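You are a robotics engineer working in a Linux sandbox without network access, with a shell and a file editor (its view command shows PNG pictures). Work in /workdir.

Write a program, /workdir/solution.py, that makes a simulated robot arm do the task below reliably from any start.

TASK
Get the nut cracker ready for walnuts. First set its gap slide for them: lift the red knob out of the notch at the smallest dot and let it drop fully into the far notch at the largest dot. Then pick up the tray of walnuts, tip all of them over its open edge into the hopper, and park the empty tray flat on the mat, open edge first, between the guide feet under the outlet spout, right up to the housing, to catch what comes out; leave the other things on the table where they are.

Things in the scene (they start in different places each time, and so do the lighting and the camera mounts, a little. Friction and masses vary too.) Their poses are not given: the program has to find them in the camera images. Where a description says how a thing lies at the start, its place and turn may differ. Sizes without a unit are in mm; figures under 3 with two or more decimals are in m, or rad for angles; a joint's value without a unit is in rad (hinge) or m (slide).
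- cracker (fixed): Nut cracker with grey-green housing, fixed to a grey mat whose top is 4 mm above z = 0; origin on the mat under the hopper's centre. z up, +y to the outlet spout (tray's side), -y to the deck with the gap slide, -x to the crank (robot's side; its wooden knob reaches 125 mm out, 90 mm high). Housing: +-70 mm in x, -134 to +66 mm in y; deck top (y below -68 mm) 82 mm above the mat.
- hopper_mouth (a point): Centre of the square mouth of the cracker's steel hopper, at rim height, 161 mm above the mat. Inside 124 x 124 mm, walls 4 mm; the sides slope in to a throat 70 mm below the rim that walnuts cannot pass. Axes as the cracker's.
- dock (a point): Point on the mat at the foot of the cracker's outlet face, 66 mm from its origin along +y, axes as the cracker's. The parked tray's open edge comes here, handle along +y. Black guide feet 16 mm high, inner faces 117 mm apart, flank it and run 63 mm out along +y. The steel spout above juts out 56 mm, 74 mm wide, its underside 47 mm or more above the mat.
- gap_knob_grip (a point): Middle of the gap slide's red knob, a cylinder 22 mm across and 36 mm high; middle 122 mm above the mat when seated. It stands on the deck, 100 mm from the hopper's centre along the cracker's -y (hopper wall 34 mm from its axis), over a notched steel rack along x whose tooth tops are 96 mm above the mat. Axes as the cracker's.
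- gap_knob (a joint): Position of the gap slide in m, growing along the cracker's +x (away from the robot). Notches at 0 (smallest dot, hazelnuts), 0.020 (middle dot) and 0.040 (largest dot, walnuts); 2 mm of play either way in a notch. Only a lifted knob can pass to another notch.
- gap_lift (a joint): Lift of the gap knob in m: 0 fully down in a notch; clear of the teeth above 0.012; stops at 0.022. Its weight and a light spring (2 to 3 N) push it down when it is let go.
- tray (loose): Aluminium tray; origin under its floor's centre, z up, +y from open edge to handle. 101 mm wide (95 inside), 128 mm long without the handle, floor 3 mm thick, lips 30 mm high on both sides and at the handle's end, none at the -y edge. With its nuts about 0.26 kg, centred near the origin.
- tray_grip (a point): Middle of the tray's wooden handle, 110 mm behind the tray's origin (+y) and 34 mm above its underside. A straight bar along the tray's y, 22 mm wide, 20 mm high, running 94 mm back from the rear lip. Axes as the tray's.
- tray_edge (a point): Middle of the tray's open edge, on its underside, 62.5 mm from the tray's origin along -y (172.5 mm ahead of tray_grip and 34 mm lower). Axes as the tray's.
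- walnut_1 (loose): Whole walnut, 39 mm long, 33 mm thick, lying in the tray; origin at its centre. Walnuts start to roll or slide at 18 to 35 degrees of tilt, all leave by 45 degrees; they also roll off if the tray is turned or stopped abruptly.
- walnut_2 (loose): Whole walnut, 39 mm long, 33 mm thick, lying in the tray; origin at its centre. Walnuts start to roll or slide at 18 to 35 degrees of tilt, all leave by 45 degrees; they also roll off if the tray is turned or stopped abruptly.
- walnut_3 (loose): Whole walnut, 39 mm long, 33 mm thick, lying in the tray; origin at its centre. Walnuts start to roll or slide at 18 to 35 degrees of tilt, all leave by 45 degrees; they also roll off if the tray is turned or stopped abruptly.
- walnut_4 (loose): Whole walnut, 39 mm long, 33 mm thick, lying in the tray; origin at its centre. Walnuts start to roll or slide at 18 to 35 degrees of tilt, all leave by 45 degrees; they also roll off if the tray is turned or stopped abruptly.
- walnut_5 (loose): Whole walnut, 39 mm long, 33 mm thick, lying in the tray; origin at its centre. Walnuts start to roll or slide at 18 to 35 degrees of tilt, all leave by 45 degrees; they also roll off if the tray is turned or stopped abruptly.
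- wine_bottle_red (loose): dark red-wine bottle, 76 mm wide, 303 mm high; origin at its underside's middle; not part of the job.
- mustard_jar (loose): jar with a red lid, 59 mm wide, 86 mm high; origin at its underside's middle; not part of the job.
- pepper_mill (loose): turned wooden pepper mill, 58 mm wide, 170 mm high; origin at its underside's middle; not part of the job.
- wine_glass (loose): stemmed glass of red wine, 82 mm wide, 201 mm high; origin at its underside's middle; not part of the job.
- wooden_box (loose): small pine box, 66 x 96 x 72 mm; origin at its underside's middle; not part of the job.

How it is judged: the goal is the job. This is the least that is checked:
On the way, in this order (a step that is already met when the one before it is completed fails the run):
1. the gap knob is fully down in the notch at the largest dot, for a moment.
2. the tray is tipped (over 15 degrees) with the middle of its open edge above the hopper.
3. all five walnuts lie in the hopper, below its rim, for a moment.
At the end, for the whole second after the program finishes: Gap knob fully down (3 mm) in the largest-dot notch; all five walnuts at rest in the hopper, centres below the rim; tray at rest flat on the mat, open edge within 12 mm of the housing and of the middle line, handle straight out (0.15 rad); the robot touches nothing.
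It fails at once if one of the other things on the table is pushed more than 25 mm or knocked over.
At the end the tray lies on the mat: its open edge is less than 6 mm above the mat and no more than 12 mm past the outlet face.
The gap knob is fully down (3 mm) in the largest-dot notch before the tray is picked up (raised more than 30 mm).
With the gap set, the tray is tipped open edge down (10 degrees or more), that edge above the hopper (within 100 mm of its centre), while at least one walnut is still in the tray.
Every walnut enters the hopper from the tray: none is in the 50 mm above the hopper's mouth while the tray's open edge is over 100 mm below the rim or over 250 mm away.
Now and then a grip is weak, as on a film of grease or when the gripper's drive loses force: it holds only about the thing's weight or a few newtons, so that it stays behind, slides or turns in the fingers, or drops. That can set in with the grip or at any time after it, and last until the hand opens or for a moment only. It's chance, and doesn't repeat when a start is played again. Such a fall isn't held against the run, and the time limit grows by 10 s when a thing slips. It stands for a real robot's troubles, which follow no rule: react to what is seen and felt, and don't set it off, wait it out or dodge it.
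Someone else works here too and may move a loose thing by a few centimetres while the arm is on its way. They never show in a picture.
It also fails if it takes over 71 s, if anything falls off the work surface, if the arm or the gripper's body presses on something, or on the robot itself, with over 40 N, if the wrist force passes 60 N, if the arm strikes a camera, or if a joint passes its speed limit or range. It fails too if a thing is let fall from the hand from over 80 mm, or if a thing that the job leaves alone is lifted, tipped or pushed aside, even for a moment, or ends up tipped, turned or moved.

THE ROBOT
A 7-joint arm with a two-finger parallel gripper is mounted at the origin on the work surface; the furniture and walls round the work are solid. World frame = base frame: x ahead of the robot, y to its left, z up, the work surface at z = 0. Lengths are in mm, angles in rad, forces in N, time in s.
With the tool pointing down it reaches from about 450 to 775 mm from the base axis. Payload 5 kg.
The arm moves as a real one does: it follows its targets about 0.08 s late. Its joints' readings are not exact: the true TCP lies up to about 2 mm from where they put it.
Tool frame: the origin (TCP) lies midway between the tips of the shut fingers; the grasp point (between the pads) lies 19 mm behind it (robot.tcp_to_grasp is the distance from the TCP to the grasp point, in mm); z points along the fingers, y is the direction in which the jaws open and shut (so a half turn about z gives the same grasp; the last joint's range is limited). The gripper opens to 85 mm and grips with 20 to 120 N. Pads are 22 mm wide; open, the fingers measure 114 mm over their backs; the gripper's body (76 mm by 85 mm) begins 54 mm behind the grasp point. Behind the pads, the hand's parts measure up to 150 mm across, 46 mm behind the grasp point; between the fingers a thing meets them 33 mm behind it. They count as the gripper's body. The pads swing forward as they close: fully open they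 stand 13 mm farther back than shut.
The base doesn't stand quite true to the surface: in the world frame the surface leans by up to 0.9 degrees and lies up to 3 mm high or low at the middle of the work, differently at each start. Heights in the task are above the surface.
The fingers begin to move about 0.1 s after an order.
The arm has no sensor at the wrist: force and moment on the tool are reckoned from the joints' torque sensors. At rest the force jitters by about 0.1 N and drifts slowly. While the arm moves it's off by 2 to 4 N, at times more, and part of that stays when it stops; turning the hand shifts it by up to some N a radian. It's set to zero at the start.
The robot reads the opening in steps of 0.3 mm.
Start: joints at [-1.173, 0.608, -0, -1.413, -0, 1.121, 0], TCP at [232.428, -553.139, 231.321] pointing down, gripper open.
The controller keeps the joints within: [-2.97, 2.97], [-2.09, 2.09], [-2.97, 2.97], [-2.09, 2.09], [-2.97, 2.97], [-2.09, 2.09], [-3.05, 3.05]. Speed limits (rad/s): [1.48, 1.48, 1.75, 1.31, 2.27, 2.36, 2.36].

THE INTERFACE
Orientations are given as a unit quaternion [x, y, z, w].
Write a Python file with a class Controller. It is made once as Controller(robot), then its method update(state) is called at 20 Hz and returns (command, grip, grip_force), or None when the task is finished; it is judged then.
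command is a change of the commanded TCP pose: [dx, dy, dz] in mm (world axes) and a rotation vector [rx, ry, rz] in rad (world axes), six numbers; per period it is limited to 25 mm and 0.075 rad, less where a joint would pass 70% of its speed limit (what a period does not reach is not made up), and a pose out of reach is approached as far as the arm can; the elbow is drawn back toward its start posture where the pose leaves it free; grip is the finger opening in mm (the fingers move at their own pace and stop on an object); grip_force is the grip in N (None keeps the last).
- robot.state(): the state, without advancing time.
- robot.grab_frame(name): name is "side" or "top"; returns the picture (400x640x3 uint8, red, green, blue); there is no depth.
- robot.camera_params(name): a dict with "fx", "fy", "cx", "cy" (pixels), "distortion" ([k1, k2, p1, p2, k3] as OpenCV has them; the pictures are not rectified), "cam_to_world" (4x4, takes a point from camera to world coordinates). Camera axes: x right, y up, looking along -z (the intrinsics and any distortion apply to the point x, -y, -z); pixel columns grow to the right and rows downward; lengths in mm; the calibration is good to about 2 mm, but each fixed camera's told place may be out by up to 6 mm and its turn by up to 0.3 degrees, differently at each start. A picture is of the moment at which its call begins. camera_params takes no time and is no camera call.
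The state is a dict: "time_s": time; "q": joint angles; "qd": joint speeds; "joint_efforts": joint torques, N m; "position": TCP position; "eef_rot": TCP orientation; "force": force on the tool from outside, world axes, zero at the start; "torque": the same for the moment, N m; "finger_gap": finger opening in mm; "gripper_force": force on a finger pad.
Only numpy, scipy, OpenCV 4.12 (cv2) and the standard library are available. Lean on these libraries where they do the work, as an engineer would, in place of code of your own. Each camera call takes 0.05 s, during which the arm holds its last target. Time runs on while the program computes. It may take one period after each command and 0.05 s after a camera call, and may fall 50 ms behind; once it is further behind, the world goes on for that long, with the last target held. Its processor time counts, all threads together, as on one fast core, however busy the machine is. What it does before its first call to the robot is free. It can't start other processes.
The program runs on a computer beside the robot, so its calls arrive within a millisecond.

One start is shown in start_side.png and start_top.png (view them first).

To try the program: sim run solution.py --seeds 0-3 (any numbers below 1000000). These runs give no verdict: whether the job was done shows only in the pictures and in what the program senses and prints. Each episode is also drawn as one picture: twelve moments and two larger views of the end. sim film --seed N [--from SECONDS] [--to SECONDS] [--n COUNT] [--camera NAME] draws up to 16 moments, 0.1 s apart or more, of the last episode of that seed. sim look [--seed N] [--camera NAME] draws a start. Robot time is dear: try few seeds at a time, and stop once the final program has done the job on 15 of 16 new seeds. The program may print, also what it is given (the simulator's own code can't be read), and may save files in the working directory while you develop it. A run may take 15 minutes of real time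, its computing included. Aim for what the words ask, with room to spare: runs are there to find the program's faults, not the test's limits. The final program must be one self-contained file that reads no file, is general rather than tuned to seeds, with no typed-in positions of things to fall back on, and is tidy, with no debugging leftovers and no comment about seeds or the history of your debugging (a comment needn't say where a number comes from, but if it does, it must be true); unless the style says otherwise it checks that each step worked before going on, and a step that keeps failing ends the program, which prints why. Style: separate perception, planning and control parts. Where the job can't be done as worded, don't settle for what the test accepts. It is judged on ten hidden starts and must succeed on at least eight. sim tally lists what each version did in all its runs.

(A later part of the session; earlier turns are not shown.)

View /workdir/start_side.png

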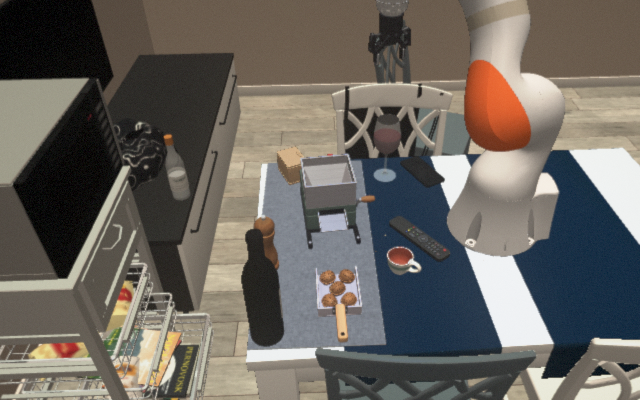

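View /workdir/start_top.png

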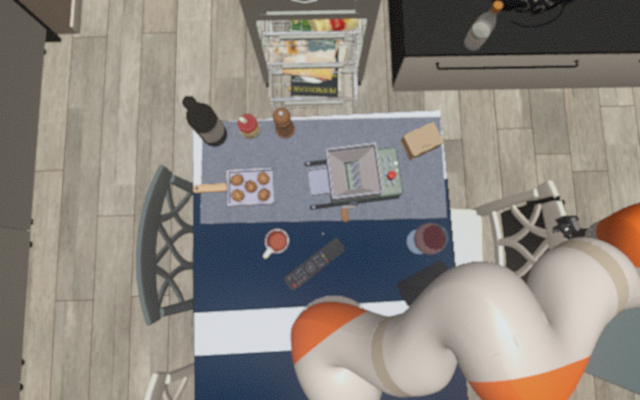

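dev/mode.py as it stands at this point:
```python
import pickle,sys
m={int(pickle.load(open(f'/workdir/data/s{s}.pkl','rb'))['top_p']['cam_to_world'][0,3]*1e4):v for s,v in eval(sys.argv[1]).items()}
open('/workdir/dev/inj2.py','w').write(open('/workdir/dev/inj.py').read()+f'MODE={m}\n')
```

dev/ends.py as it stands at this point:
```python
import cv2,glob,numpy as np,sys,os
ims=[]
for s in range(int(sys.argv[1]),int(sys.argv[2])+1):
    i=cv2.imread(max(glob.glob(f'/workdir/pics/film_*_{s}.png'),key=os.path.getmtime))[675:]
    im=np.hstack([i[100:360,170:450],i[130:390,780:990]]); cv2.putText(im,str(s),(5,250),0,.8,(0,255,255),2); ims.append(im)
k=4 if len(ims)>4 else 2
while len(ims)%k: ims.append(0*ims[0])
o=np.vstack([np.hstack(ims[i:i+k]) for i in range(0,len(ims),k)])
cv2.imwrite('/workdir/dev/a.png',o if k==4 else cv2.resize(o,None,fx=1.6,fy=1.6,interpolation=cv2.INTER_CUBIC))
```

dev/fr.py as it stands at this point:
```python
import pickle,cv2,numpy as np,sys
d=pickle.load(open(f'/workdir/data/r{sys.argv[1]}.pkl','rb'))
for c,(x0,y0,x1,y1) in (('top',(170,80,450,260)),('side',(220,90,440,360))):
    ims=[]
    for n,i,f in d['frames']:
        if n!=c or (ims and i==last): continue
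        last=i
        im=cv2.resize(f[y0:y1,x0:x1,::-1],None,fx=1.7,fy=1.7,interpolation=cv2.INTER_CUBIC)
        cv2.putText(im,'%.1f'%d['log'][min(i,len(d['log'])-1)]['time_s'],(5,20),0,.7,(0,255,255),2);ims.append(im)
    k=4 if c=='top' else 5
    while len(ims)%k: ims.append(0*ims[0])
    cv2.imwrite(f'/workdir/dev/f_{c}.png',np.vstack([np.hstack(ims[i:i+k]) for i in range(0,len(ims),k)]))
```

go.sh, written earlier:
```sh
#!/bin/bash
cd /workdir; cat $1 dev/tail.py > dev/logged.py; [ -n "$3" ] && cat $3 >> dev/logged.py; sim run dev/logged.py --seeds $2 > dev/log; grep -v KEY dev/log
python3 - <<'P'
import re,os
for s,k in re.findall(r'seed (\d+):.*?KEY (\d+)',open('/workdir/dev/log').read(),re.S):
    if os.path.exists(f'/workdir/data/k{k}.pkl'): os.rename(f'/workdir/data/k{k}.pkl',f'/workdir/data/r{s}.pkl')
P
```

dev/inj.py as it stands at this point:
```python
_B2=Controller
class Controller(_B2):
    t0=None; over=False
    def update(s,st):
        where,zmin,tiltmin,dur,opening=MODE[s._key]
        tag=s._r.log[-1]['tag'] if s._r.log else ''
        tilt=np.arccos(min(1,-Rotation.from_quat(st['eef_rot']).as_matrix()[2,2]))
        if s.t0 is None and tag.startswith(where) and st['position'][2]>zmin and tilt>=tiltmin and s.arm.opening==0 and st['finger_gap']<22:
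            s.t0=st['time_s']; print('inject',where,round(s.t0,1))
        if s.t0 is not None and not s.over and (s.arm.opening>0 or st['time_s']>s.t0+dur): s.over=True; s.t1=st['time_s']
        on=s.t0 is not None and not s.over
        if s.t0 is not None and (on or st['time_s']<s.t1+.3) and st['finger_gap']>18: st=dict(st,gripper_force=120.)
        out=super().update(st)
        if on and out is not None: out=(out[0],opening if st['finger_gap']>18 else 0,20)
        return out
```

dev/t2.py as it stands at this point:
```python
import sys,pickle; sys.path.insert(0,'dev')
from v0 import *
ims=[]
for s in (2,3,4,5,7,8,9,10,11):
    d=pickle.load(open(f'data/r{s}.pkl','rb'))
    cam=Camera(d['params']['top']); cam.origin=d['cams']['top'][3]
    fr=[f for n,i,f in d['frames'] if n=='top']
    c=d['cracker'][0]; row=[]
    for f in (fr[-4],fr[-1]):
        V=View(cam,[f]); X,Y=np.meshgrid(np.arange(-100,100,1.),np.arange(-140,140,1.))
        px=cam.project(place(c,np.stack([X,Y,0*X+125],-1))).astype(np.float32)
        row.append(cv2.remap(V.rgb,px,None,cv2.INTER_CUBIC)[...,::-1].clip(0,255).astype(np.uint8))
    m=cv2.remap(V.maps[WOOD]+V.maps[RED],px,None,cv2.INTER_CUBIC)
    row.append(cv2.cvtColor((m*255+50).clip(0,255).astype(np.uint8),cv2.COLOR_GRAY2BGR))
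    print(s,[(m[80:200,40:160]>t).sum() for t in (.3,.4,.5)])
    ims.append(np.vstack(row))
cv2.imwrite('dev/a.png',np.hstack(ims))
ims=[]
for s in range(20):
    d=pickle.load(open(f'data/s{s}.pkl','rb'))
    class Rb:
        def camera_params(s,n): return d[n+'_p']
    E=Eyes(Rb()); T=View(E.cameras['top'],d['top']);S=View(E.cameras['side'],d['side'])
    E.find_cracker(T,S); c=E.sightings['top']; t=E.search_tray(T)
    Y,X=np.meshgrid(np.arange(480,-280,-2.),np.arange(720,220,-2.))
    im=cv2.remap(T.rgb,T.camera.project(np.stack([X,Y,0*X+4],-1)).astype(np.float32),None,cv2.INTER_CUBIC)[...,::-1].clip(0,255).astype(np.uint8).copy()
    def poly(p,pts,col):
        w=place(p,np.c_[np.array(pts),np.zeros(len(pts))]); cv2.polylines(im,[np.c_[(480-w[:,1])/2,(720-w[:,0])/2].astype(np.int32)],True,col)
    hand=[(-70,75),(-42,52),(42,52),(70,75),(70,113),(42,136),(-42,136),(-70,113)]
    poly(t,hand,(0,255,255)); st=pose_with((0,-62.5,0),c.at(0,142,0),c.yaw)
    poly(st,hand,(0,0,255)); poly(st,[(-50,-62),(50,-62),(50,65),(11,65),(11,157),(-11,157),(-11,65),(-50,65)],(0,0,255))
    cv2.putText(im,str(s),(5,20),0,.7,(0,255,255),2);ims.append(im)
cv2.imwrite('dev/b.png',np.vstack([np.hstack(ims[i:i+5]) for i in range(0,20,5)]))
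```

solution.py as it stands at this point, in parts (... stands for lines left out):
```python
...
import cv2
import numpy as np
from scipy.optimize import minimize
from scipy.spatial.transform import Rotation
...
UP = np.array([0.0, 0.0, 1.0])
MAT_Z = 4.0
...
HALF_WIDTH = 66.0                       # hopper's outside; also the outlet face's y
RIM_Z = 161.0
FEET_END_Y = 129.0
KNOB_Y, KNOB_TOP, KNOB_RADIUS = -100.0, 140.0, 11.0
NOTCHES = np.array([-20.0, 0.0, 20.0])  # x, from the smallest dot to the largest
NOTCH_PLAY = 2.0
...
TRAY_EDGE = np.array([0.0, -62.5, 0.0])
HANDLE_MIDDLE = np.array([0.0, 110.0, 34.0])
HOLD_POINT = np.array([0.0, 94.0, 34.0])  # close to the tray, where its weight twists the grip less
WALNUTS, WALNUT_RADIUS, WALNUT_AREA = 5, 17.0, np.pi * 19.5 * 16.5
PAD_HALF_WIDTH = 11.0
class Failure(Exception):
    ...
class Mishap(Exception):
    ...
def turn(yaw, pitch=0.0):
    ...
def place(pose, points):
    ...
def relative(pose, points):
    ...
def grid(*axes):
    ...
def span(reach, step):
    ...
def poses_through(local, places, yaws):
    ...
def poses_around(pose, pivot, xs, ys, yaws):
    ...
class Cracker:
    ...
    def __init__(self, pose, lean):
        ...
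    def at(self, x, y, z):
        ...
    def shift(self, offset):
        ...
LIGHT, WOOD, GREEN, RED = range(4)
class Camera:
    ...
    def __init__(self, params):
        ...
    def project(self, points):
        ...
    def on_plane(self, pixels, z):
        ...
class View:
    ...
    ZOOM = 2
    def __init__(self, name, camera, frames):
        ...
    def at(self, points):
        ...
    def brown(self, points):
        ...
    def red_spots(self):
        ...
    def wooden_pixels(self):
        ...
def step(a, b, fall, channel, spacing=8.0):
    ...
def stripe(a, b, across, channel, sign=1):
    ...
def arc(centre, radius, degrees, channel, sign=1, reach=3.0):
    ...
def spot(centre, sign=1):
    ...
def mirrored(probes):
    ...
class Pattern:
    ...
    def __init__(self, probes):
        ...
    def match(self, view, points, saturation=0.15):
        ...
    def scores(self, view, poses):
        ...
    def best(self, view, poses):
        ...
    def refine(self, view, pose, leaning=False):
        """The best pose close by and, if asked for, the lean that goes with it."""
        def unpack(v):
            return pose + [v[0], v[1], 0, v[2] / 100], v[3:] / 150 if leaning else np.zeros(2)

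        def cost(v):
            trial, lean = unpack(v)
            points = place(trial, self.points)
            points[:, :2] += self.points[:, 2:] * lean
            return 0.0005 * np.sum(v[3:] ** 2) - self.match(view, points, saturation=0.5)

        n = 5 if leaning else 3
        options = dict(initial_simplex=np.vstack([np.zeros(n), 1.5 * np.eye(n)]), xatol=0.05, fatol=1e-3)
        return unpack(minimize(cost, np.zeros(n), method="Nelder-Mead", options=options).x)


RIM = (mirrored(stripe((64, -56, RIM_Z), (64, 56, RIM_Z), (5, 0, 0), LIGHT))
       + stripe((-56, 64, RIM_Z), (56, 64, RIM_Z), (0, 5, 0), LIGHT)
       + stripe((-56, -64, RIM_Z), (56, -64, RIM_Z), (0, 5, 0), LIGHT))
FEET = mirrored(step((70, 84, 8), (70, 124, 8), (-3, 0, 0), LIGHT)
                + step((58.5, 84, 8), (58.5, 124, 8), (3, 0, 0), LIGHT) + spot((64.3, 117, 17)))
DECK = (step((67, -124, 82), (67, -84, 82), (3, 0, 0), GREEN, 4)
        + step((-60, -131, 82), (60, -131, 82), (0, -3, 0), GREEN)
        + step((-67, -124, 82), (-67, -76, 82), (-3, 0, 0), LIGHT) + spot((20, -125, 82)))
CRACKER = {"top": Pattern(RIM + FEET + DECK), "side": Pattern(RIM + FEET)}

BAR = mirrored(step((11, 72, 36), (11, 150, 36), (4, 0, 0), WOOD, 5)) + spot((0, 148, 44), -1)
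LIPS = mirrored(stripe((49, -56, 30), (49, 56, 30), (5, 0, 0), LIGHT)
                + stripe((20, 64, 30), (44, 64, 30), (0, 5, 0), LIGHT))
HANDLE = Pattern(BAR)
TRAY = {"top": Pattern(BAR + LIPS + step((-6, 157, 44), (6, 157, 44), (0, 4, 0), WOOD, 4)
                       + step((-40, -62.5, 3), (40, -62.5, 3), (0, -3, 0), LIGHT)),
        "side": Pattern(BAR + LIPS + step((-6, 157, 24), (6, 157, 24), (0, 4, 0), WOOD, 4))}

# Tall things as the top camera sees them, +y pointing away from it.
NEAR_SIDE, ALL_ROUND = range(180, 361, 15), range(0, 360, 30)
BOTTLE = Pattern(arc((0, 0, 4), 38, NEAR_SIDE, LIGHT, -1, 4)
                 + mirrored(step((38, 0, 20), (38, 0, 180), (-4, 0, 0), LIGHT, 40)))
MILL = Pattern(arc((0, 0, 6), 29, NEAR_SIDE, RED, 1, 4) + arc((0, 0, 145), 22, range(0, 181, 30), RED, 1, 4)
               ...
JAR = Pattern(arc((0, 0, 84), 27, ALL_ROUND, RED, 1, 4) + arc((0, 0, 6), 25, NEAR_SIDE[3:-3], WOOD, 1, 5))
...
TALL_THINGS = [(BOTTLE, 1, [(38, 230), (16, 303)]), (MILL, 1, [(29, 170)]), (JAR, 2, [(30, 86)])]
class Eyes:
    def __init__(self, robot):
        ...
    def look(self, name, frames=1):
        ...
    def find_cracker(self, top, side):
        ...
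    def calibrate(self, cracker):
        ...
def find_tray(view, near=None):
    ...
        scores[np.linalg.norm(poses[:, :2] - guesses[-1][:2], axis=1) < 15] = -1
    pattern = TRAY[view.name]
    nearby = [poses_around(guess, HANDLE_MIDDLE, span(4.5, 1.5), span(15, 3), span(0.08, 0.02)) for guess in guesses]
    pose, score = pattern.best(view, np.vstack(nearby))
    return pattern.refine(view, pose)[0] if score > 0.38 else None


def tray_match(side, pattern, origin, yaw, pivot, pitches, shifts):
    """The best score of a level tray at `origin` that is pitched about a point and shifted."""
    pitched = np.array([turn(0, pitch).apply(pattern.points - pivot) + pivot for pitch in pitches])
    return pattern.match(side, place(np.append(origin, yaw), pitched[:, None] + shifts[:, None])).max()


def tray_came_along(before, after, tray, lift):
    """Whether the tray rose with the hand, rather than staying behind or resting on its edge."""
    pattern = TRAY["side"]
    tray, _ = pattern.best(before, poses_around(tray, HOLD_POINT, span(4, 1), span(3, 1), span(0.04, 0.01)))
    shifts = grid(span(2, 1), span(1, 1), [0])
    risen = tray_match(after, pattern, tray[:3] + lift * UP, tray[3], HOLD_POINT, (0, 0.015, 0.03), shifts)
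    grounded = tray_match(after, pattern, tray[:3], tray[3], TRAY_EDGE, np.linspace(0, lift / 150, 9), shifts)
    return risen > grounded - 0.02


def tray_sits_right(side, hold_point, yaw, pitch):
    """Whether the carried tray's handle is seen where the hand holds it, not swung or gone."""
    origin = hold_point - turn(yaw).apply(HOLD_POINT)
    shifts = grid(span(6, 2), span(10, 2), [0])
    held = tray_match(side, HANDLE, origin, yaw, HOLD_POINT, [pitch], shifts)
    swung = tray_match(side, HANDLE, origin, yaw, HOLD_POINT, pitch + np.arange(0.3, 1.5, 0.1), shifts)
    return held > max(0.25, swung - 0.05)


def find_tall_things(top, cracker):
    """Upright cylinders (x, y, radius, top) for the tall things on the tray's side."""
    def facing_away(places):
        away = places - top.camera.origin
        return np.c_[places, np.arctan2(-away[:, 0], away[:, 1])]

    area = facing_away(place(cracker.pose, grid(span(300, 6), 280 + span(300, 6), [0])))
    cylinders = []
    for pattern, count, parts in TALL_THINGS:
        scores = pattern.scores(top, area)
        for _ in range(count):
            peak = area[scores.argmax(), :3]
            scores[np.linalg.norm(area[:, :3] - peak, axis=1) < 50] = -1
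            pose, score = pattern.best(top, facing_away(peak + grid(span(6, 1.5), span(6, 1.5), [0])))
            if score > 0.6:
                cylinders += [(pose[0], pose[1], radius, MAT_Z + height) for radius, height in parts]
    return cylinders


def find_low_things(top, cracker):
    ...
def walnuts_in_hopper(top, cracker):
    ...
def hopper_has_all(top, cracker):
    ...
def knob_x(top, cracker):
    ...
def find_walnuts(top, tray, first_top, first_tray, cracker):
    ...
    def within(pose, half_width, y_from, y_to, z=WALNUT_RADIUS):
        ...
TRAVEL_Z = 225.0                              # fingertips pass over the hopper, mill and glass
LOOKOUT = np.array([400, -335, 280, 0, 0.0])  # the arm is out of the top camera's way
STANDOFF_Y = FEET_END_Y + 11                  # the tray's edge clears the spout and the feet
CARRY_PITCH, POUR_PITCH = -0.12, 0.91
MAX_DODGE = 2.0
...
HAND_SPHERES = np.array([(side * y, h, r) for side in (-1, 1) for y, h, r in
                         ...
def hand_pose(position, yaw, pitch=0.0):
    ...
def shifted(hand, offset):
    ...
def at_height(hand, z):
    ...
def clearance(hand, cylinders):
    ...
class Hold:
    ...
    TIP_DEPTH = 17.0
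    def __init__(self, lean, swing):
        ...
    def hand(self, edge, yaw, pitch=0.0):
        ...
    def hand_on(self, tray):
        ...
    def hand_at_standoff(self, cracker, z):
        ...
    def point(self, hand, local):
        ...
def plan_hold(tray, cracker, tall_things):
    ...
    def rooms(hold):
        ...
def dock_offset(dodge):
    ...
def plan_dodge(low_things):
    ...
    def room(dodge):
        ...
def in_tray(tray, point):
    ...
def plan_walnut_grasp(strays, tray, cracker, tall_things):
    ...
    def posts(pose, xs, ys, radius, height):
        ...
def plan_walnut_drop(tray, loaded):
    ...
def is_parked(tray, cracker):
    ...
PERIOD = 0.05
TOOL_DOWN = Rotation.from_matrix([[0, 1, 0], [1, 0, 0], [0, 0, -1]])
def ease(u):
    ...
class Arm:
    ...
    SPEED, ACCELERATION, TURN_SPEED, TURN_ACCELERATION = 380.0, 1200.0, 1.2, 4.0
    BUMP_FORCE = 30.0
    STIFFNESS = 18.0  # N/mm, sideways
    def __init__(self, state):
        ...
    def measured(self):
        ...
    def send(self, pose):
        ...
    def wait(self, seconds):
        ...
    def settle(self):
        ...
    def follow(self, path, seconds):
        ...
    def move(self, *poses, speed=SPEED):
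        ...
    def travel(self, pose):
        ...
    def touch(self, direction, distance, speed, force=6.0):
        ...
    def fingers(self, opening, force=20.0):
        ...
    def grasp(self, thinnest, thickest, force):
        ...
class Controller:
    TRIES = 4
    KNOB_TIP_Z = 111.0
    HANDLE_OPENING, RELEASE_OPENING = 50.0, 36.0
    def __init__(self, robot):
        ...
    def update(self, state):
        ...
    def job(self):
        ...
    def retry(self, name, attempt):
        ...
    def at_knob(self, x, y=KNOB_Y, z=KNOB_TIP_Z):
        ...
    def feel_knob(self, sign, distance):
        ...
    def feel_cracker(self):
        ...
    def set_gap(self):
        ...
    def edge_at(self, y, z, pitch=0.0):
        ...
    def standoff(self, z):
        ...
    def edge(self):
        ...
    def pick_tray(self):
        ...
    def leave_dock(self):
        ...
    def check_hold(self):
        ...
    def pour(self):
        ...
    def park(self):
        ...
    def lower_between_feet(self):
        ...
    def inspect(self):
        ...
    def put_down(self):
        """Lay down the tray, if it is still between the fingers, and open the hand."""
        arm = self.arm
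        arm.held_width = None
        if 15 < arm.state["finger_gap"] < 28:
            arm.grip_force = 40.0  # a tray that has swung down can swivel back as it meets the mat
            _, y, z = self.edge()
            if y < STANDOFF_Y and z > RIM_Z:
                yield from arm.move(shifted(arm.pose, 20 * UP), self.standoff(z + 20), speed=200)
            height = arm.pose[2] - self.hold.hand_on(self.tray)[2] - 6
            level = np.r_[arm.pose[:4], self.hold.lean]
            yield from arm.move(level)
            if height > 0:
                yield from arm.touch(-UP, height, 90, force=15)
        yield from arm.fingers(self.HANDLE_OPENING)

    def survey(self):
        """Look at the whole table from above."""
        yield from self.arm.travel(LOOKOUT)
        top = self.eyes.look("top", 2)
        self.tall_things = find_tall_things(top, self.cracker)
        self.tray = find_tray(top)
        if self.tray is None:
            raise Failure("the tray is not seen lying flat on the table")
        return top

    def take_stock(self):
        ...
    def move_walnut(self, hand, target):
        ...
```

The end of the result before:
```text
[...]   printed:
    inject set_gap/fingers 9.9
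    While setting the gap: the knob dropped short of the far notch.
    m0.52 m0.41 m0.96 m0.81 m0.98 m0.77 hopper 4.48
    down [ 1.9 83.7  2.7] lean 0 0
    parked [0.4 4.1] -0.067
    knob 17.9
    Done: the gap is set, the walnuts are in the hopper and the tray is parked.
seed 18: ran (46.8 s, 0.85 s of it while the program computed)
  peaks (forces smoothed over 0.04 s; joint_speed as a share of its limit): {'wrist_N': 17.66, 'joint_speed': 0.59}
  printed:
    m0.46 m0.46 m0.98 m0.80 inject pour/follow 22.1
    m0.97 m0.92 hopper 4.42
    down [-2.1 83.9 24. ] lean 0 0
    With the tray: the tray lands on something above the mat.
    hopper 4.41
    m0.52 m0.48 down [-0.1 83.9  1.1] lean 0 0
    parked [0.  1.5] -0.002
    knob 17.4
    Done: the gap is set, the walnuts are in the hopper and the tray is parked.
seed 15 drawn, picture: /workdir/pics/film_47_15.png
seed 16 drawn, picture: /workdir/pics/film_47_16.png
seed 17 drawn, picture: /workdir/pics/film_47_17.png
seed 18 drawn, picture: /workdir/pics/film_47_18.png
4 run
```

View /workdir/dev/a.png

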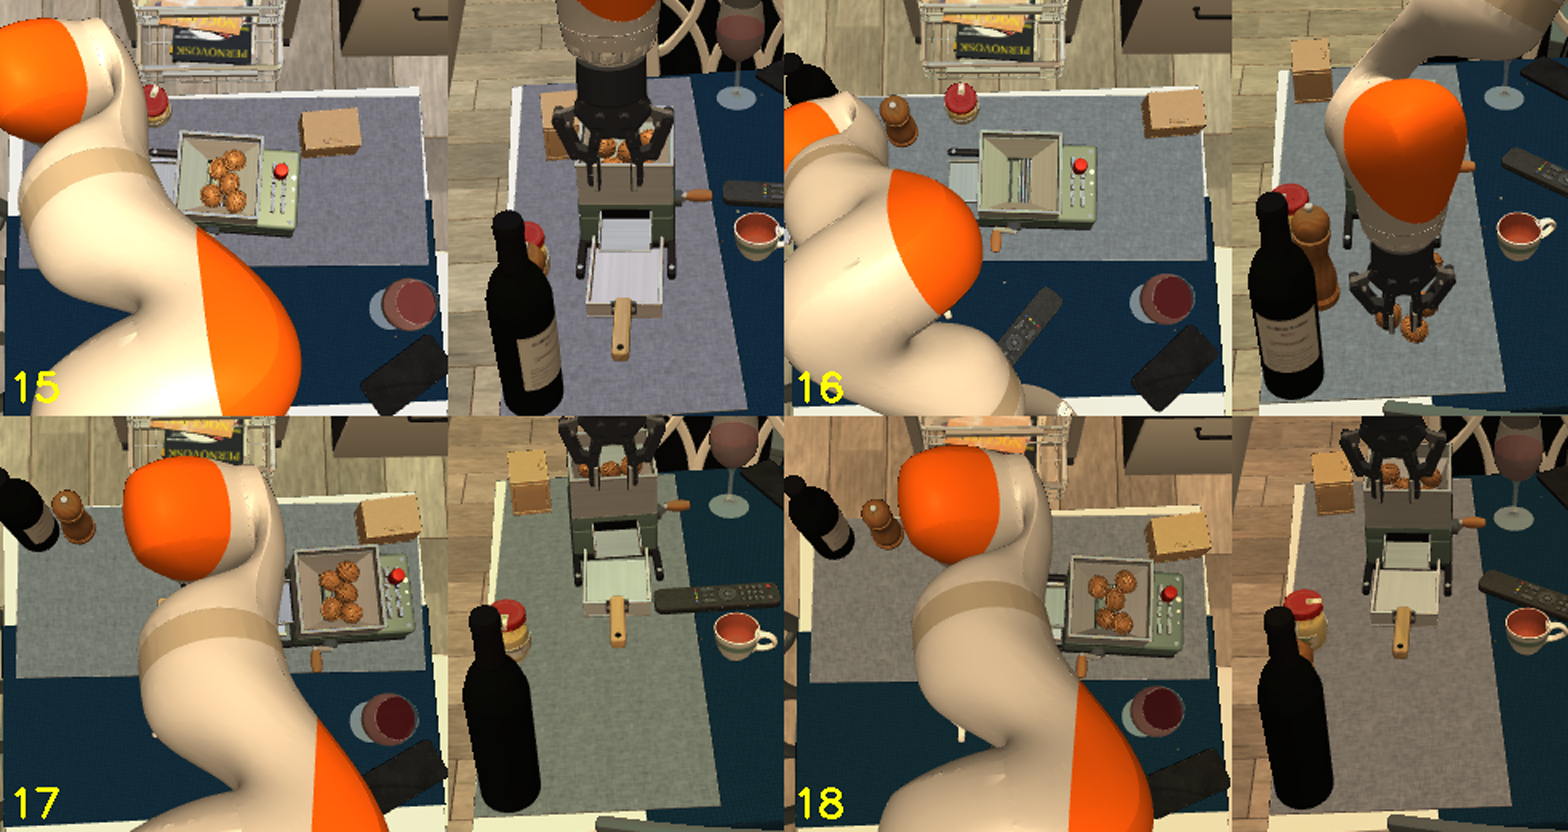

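```bash
cd /workdir; sim film --seed 16 --from 20.1 --to 24.8 --n 16 --camera side; cp $(ls -t pics/part*_16.png | head -1) dev/b.png
```

View /workdir/dev/b.png

```text
picture: /workdir/pics/part_3_16.png
```

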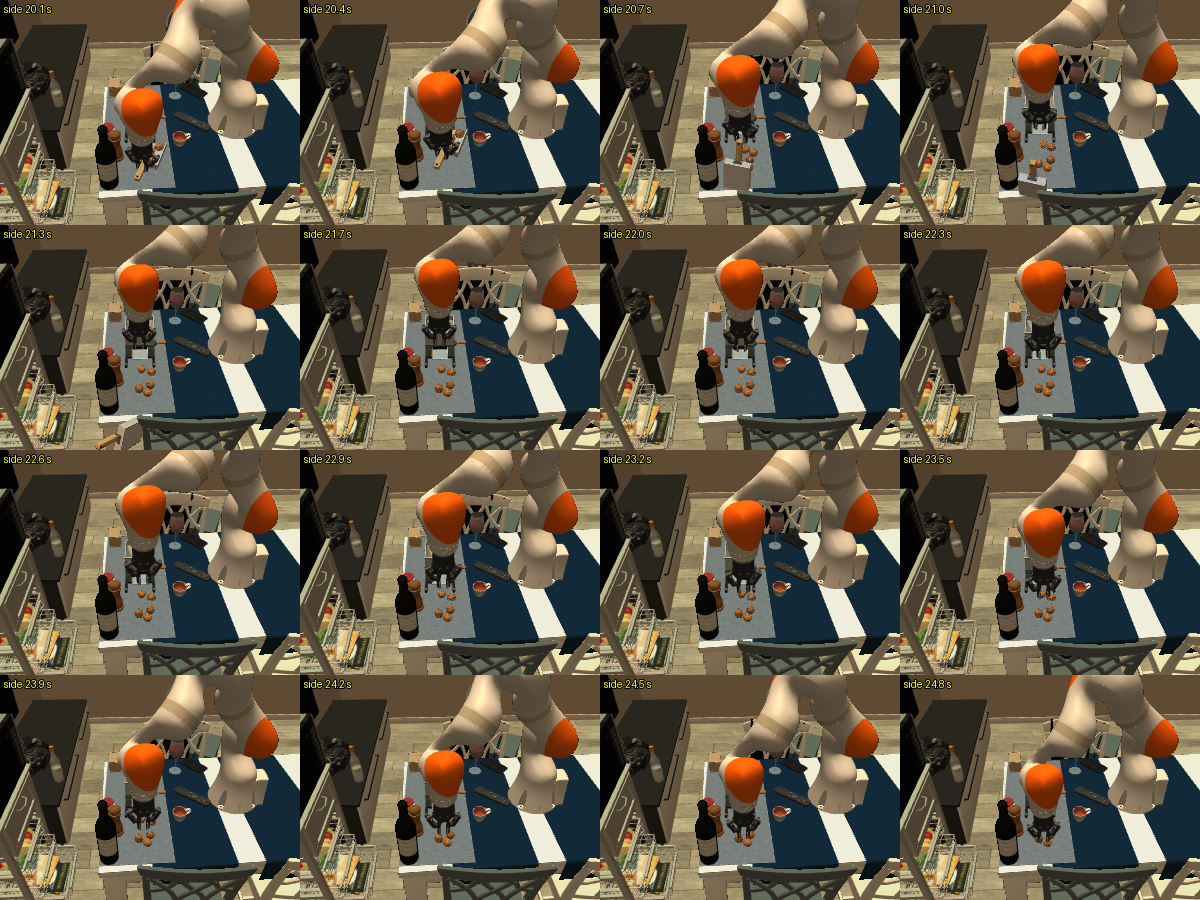

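```bash
cd /workdir; python3 - <<'E'
t=open('solution.py').read()
def rep(a,b):
    global t
    assert t.count(a)==1,a
    t=t.replace(a,b)
rep('''BAR = mirrored(step((11, 72, 36), (11, 150, 36), (4, 0, 0), WOOD, 5)) + spot((0, 148, 44), -1)
''','''HOLE = spot((0, 148, 44), -1)
BAR = mirrored(step((11, 72, 36), (11, 150, 36), (4, 0, 0), WOOD, 5)) + HOLE
END_FROM_SIDE = step((-6, 157, 24), (6, 157, 24), (0, 4, 0), WOOD, 4)
''')
rep('''HANDLE = Pattern(BAR)
''','''HANDLE = Pattern(BAR)
HANDLE_END = Pattern(mirrored(step((11, 115, 36), (11, 150, 36), (4, 0, 0), WOOD)) + 2 * HOLE + END_FROM_SIDE)
''')
rep('''Pattern(BAR + LIPS + step((-6, 157, 24), (6, 157, 24), (0, 4, 0), WOOD, 4))''','Pattern(BAR + LIPS + END_FROM_SIDE)')
a=t.index('    """Whether the tray rose'); b=t.index("def tray_sits_right")
t=t[:a]+'''    """Whether the handle's end rose as far as the hand.

    It rises less if the tray stays behind and more if the tray swivels with its edge on the mat.
    """
    tray, _ = HANDLE_END.best(before, poses_around(tray, HOLD_POINT, span(5, 1), span(4, 0.5), span(0.03, 0.03)))
    shifts = grid(span(1, 1), span(0.5, 0.5), [0])
    risen = tray_match(after, HANDLE_END, tray[:3] + lift * UP, tray[3], HOLD_POINT, (0, 0.02), shifts)
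    grounded = tray_match(after, HANDLE_END, tray[:3], tray[3], TRAY_EDGE, np.linspace(0, lift / 140, 15), shifts)
    return risen > grounded - 0.12


'''+t[b:]
a=t.index("            height = arm.pose[2] - self.hold"); b=t.index("    def survey(")
t=t[:a]+'''            yield from arm.move(np.r_[arm.pose[:4], self.hold.lean])
            for height, speed in ((32, 90), (6, 20)):
                drop = self.edge()[2] - height
                if drop > 0 and (yield from arm.touch(-UP, drop, speed, force=12)) is not None:
                    break
        yield from arm.fingers(self.HANDLE_OPENING)

'''+t[b:]
open('solution.py','w').write(t)
E
sed -i "s/tag.startswith(where)/where in tag/" dev/inj.py
python3 dev/mode.py "{4:('pick_tray/grasp',0,0,99,21.9),5:('pick_tray/grasp',0,0,99,21.9),6:('pour/move',45,0,.35,21.93),7:('pour/move',100,0,.2,21.95)}"; dev/go.sh solution.py 4-7 dev/inj2.py; python3 dev/ends.py 4 7
```

View /workdir/dev/a.png

```text
seed 4: stopped at 26.84 s: the force at the wrist passed 60 N (26.84 s, 0.59 s of it while the program computed)
  peaks (forces smoothed over 0.04 s; joint_speed as a share of its limit): {'wrist_N': 63.95, 'joint_speed': 0.47}
  printed:
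    inject pick_tray/grasp 18.8
    m0.34 m0.99 While picking up the tray: the tray slipped in the fingers.
    m0.99 m0.98 
seed 5: ran (39.71 s, 0.91 s of it while the program computed)
  peaks (forces smoothed over 0.04 s; joint_speed as a share of its limit): {'wrist_N': 17.32, 'joint_speed': 0.58}
  printed:
    inject pick_tray/grasp 18.8
    m0.08 m0.40 While picking up the tray: the tray slipped in the fingers.
    m0.20 m0.38 While picking up the tray: the tray slipped in the fingers.
    m0.06 m0.38 While picking up the tray: the tray slipped in the fingers.
    While picking up the tray: the grip gave way.
    Stopped: picking up the tray keeps failing.
seed 6: stopped at 71.00 s: out of time (71.0 s, 1.02 s of it while the program computed)
  peaks (forces smoothed over 0.04 s; joint_speed as a share of its limit): {'wrist_N': 38.03, 'joint_speed': 0.6}
  printed:
    m0.99 m0.99 inject pour/move 19.9
    m0.47 m0.71 With the tray: the tray slipped in the fingers.
    hopper 0.00
    hopper 0.00
    hopper 0.00
    m0.99 m0.99 m0.96 m0.83 m0.97 m0.76 hopper 3.09
    With the tray: not all the walnuts are seen in the hopper.
seed 7: stopped at 23.38 s: the force at the wrist passed 60 N (23.38 s, 0.34 s of it while the program computed)
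  peaks (forces smoothed over 0.04 s; joint_speed as a share of its limit): {'wrist_N': 68.14, 'joint_speed': 0.42}
  printed:
    m1.00 m0.99 inject pour/move 19.9
    m0.56 m0.84 With the tray: the tray slipped in the fingers.
seed 4 drawn, picture: /workdir/pics/film_51_4.png
seed 5 drawn, picture: /workdir/pics/film_51_5.png
seed 6 drawn, picture: /workdir/pics/film_51_6.png
seed 7 drawn, picture: /workdir/pics/film_51_7.png
4 run
```

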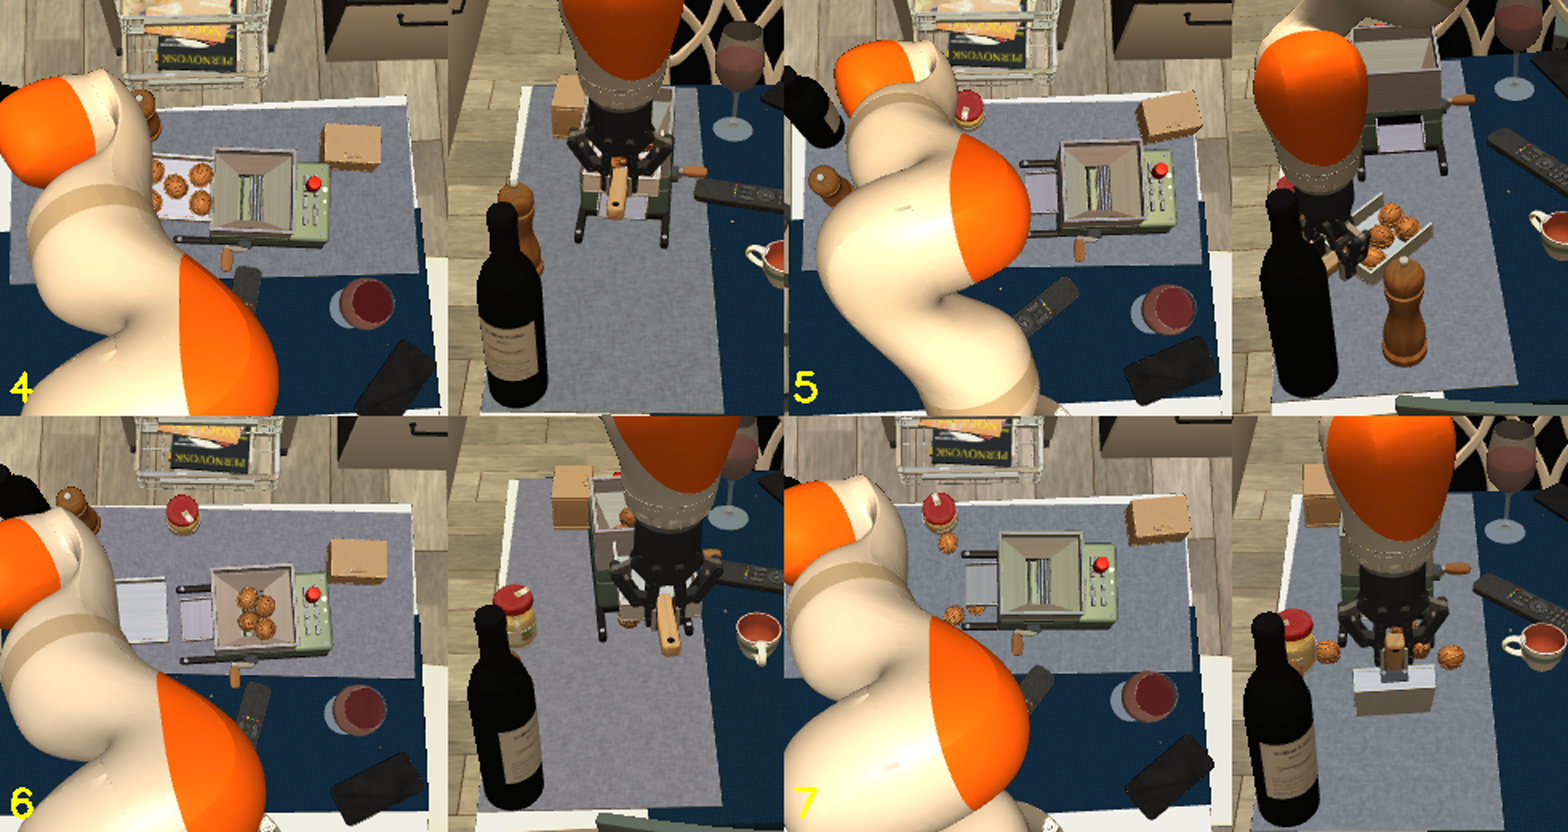

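```bash
cd /workdir; sim film --seed 4 --from 23.8 --to 26.8 --n 16 --camera side; cp $(ls -t pics/part*_4.png | head -1) dev/b.png;  sim film --seed 6 --from 20 --to 62 --n 16 --camera side; cp $(ls -t pics/part*_6.png | head -1) dev/c.png; python3 dev/fr.py 6; python3 - <<'E'
import pickle
d=pickle.load(open('/workdir/data/r6.pkl','rb')); last=None
for l in d['log']:
    t='/'.join(l['tag'].split('/')[:3])
    if t!=last and l['time_s']>19: print('%.1f'%l['time_s'],t,l['position'].round())
    last=t
E
```

View /workdir/dev/b.png

View /workdir/dev/f_top.png

```text
picture: /workdir/pics/part_4_4.png
picture: /workdir/pics/part_5_6.png
19.3 retry/pick_tray/move [439. 344.  21.]
19.7 retry/pick_tray/wait [439. 344.  41.]
19.8 pour/move/follow [439. 344.  45.]
21.4 pour/wait/send [418. 153. 190.]
21.5 put_down/move/follow [418. 149. 190.]
22.6 put_down/touch/wait [409. 250. 229.]
22.8 put_down/touch/send [409. 251. 229.]
24.0 put_down/touch/wait [410. 251. 132.]
24.1 put_down/fingers/wait [409. 251. 137.]
24.5 take_stock/survey/travel [409. 251. 138.]
27.3 take_stock/move_walnut/travel [ 400. -334.  280.]
30.4 take_stock/move_walnut/touch [480. 206.  52.]
31.2 take_stock/move_walnut/grasp [480. 206.  13.]
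31.5 take_stock/move_walnut/travel [480. 206.  12.]
33.8 take_stock/move_walnut/fingers [341. 282.  44.]
34.1 take_stock/move_walnut/travel [341. 282.  40.]
36.6 take_stock/move_walnut/touch [486. 249.  52.]
37.4 take_stock/move_walnut/grasp [486. 249.  12.]
37.7 take_stock/move_walnut/travel [486. 249.  12.]
40.2 take_stock/move_walnut/fingers [389. 275.  44.]
40.5 take_stock/move_walnut/travel [389. 275.  40.]
42.8 take_stock/move_walnut/touch [452. 246.  52.]
43.6 take_stock/move_walnut/grasp [452. 246.  13.]
43.9 take_stock/move_walnut/travel [453. 246.  12.]
46.4 take_stock/move_walnut/fingers [335. 243.  44.]
46.6 take_stock/move_walnut/travel [335. 243.  40.]
49.7 take_stock/move_walnut/touch [434. 222.  52.]
50.5 take_stock/move_walnut/grasp [434. 222.  13.]
50.8 take_stock/move_walnut/travel [434. 223.  12.]
53.9 take_stock/move_walnut/fingers [383. 236.  44.]
54.1 take_stock/survey/travel [383. 236.  40.]
57.0 retry/pick_tray/travel [ 400. -334.  280.]
60.1 retry/pick_tray/settle [373. 331. 225.]
60.3 retry/pick_tray/travel [373. 332. 225.]
61.4 retry/pick_tray/touch [374. 331.  73.]
62.5 retry/pick_tray/grasp [374. 331.  22.]
62.9 retry/pick_tray/move [374. 331.  21.]
63.3 retry/pick_tray/wait [375. 331.  41.]
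63.4 pour/move/follow [375. 331.  45.]
65.0 pour/wait/send [417. 152. 190.]
65.1 pour/follow/send [418. 148. 190.]
67.6 pour/wait/send [424.  74. 310.]
68.2 pour/move/follow [424.  74. 310.]
```

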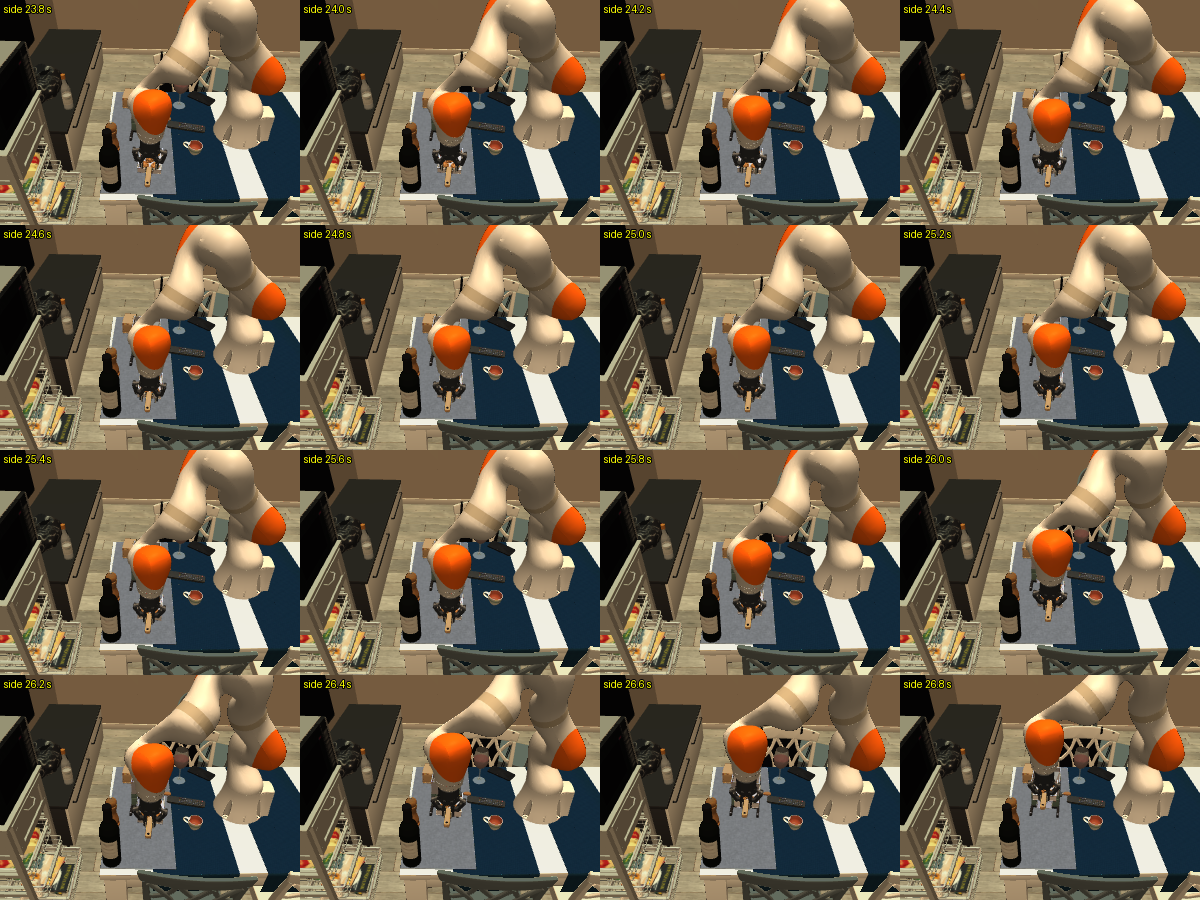

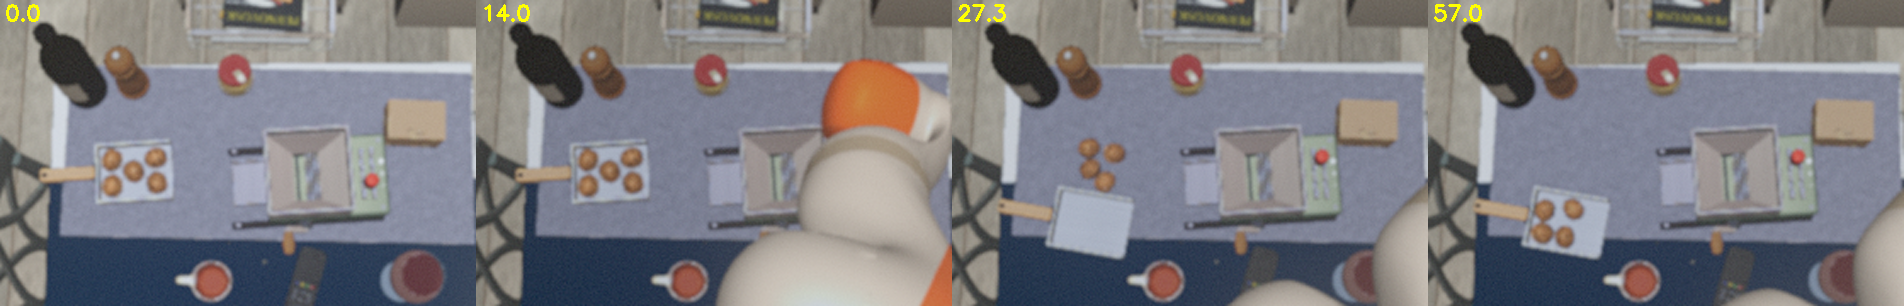

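```bash
cd /workdir; python3 - <<'E'
t=open('solution.py').read()
def rep(a,b):
    global t
    assert t.count(a)==1,a
    t=t.replace(a,b)
def cut(a,b,new):
    global t
    i=t.index(a); j=t.index(b,i); t=t[:i]+new+t[j:]
rep("HANDLE = Pattern(BAR)\n","HANDLE, TRAY_BODY = Pattern(BAR), Pattern(LIPS)\n")
cut("def tray_match","def find_tall_things",'''def pitched_scores(side, pattern, tray, pivot, pitches, shifts):
    """The pattern's best score over the shifts, for each pitch of a tray about one of its points."""
    pitched = np.array([turn(0, pitch).apply(pattern.points - pivot) + pivot for pitch in pitches])
    return pattern.match(side, place(tray, pitched[:, None] + shifts[:, None])).max(1)


def tray_came_along(before, after, tray, lift):
    """Whether the tray rose with the hand, rather than staying behind or resting on its edge.

    The handle's end shows it best; where that is hidden, the lips have to do.
    """
    guesses = poses_around(tray, HOLD_POINT, span(5, 1), span(4, 0.5), span(0.03, 0.015))
    pattern = HANDLE_END if HANDLE_END.best(before, guesses)[1] > 0.85 else TRAY_BODY
    tray, _ = pattern.best(before, guesses)
    shifts = grid(span(1, 1), span(0.5, 0.5), [0])
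    risen = pitched_scores(after, pattern, tray + np.append(lift * UP, 0), HOLD_POINT, (0, 0.02), shifts)
    grounded = pitched_scores(after, pattern, tray, TRAY_EDGE, np.linspace(0, lift / 140, 15), shifts)
    return risen.max() > grounded.max() - 0.12


def measure_swivel(side, hold_point, yaw, pitch):
    """How far the carried tray has swung down in the fingers, or None if its handle is not seen."""
    tray = np.append(hold_point - turn(yaw).apply(HOLD_POINT), yaw)
    swivels = np.arange(-0.2, 1.8, 0.02)
    scores = sum(pitched_scores(side, pattern, tray, HOLD_POINT, pitch + swivels, grid(span(6, 1.5), [0], [0]))
                 for pattern in (HANDLE, HANDLE_END)) / 2
    return swivels[scores.argmax()] if scores.max() > 0.3 else None


''')
open('solution.py','w').write(t)
E
cat > dev/t5.py <<'E'
import sys,pickle; sys.path.insert(0,'.')
import solution
from solution import *
_p=pitched_scores
def ps(*a):
    v=_p(*a); print('%.2f'%v.max(),end=' '); return v
solution.pitched_scores=ps
for s in map(int,sys.argv[1:]):
    d=pickle.load(open(f'data/r{s}.pkl','rb'))
    cam=Camera(d['params']['side']); cam.origin=d['cams']['side'][3]
    L=d['log']; print('\n',s,end=': '); prev=None; lean=0
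    for n,i,f in d['frames']:
        if n!='side' or i<5 or i>=len(L): continue
        l=L[i]; tag=L[i-1]['tag']; e=(Rotation.from_quat(l['eef_rot'])*TOOL_DOWN.inv()).as_euler('xyz'); V=View(n,cam,[f]); hand=hand_pose(l['position'],e[2],e[0])
        if 'pick_tray/grasp' in tag:
            lean=e[0]; prev=V; z=hand[2]; tray=np.append(Hold(lean,0).point(hand,np.zeros(3)),e[2]); tray[2]=4
        elif 'pick_tray/wait' in tag:
            print('| lift',tray_came_along(prev,V,tray,round(hand[2]-z)),end=' ')
            H=solution.HANDLE_END; solution.HANDLE_END=TRAY_BODY; print('lips',tray_came_along(prev,V,tray,round(hand[2]-z)),end=' '); solution.HANDLE_END=H
        elif 15<l['finger_gap']<25 and l['position'][2]>150:
            print('| sw %s'%np.round(measure_swivel(V,Hold(lean,0).point(hand,HOLD_POINT),e[2],e[0]-lean) or 0,2),end=' ')
E
python3 dev/t5.py 2 3 4 5 6 7 8 9 10 11 15 16 17 18 19
```

```text

 2: 0.98 0.99 | sw 0.04 0.89 0.72 | sw -0.2 0.98 0.99 | sw 0.02 
 3: 0.97 0.94 | sw 0.04 0.81 0.68 | sw 0.28 0.97 0.97 | sw -0.04 
 4: 0.96 0.97 | sw -0.0 0.69 0.67 | sw 0.64 0.96 0.99 | sw -0.04 
 5: 0.05 0.52 | lift False 0.05 0.52 lips False 0.56 -0.09 | lift True 0.56 -0.09 lips True 0.56 -0.11 | lift True 0.56 -0.11 lips True 
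 6: 0.99 0.99 | lift True 0.14 0.12 lips True 0.65 0.57 | sw 0.56 0.99 0.99 | lift True 0.37 0.35 lips True 0.96 0.98 | sw -0.0 
 7: 0.96 0.98 | sw 0.04 0.73 0.69 | sw 0.74 0.97 0.99 | sw -0.02 
 8: 0.93 0.98 | sw -0.0 0.58 0.58 | sw 0.18 0.91 0.98 | sw -0.06 
 9: 0.95 0.95 | sw 0.04 0.74 0.66 | sw 0.68 0.96 0.97 | sw -0.0 
 10: 0.95 0.97 | sw 0.04 0.68 0.53 | sw 0.3 0.94 0.98 | sw -0.0 
 11: 0.95 0.96 | sw 0.02 0.71 0.56 | sw 0.72 0.97 0.98 | sw -0.04 
 15: 0.99 0.99 | lift True 0.35 0.32 lips True 0.95 0.99 | sw -0.02 0.94 0.99 | sw 0.04 
 16: 0.99 0.99 | lift True 0.44 0.27 lips True 0.97 0.98 | sw -0.02 0.98 0.99 | sw 0.02 
 17: 0.99 0.99 | lift True 0.25 0.11 lips True 0.96 0.96 | sw 0.02 0.98 0.98 | sw 0.06 
 18: 0.98 0.96 | lift True 0.15 0.16 lips True 0.98 0.96 | sw -0.02 0.98 0.95 | sw 0.14 0.97 0.96 | lift True 0.27 0.24 lips True 
 19: 0.99 0.98 | lift True 0.32 0.25 lips True 0.97 0.97 | sw -0.02 0.98 0.98 | sw 0.04
```

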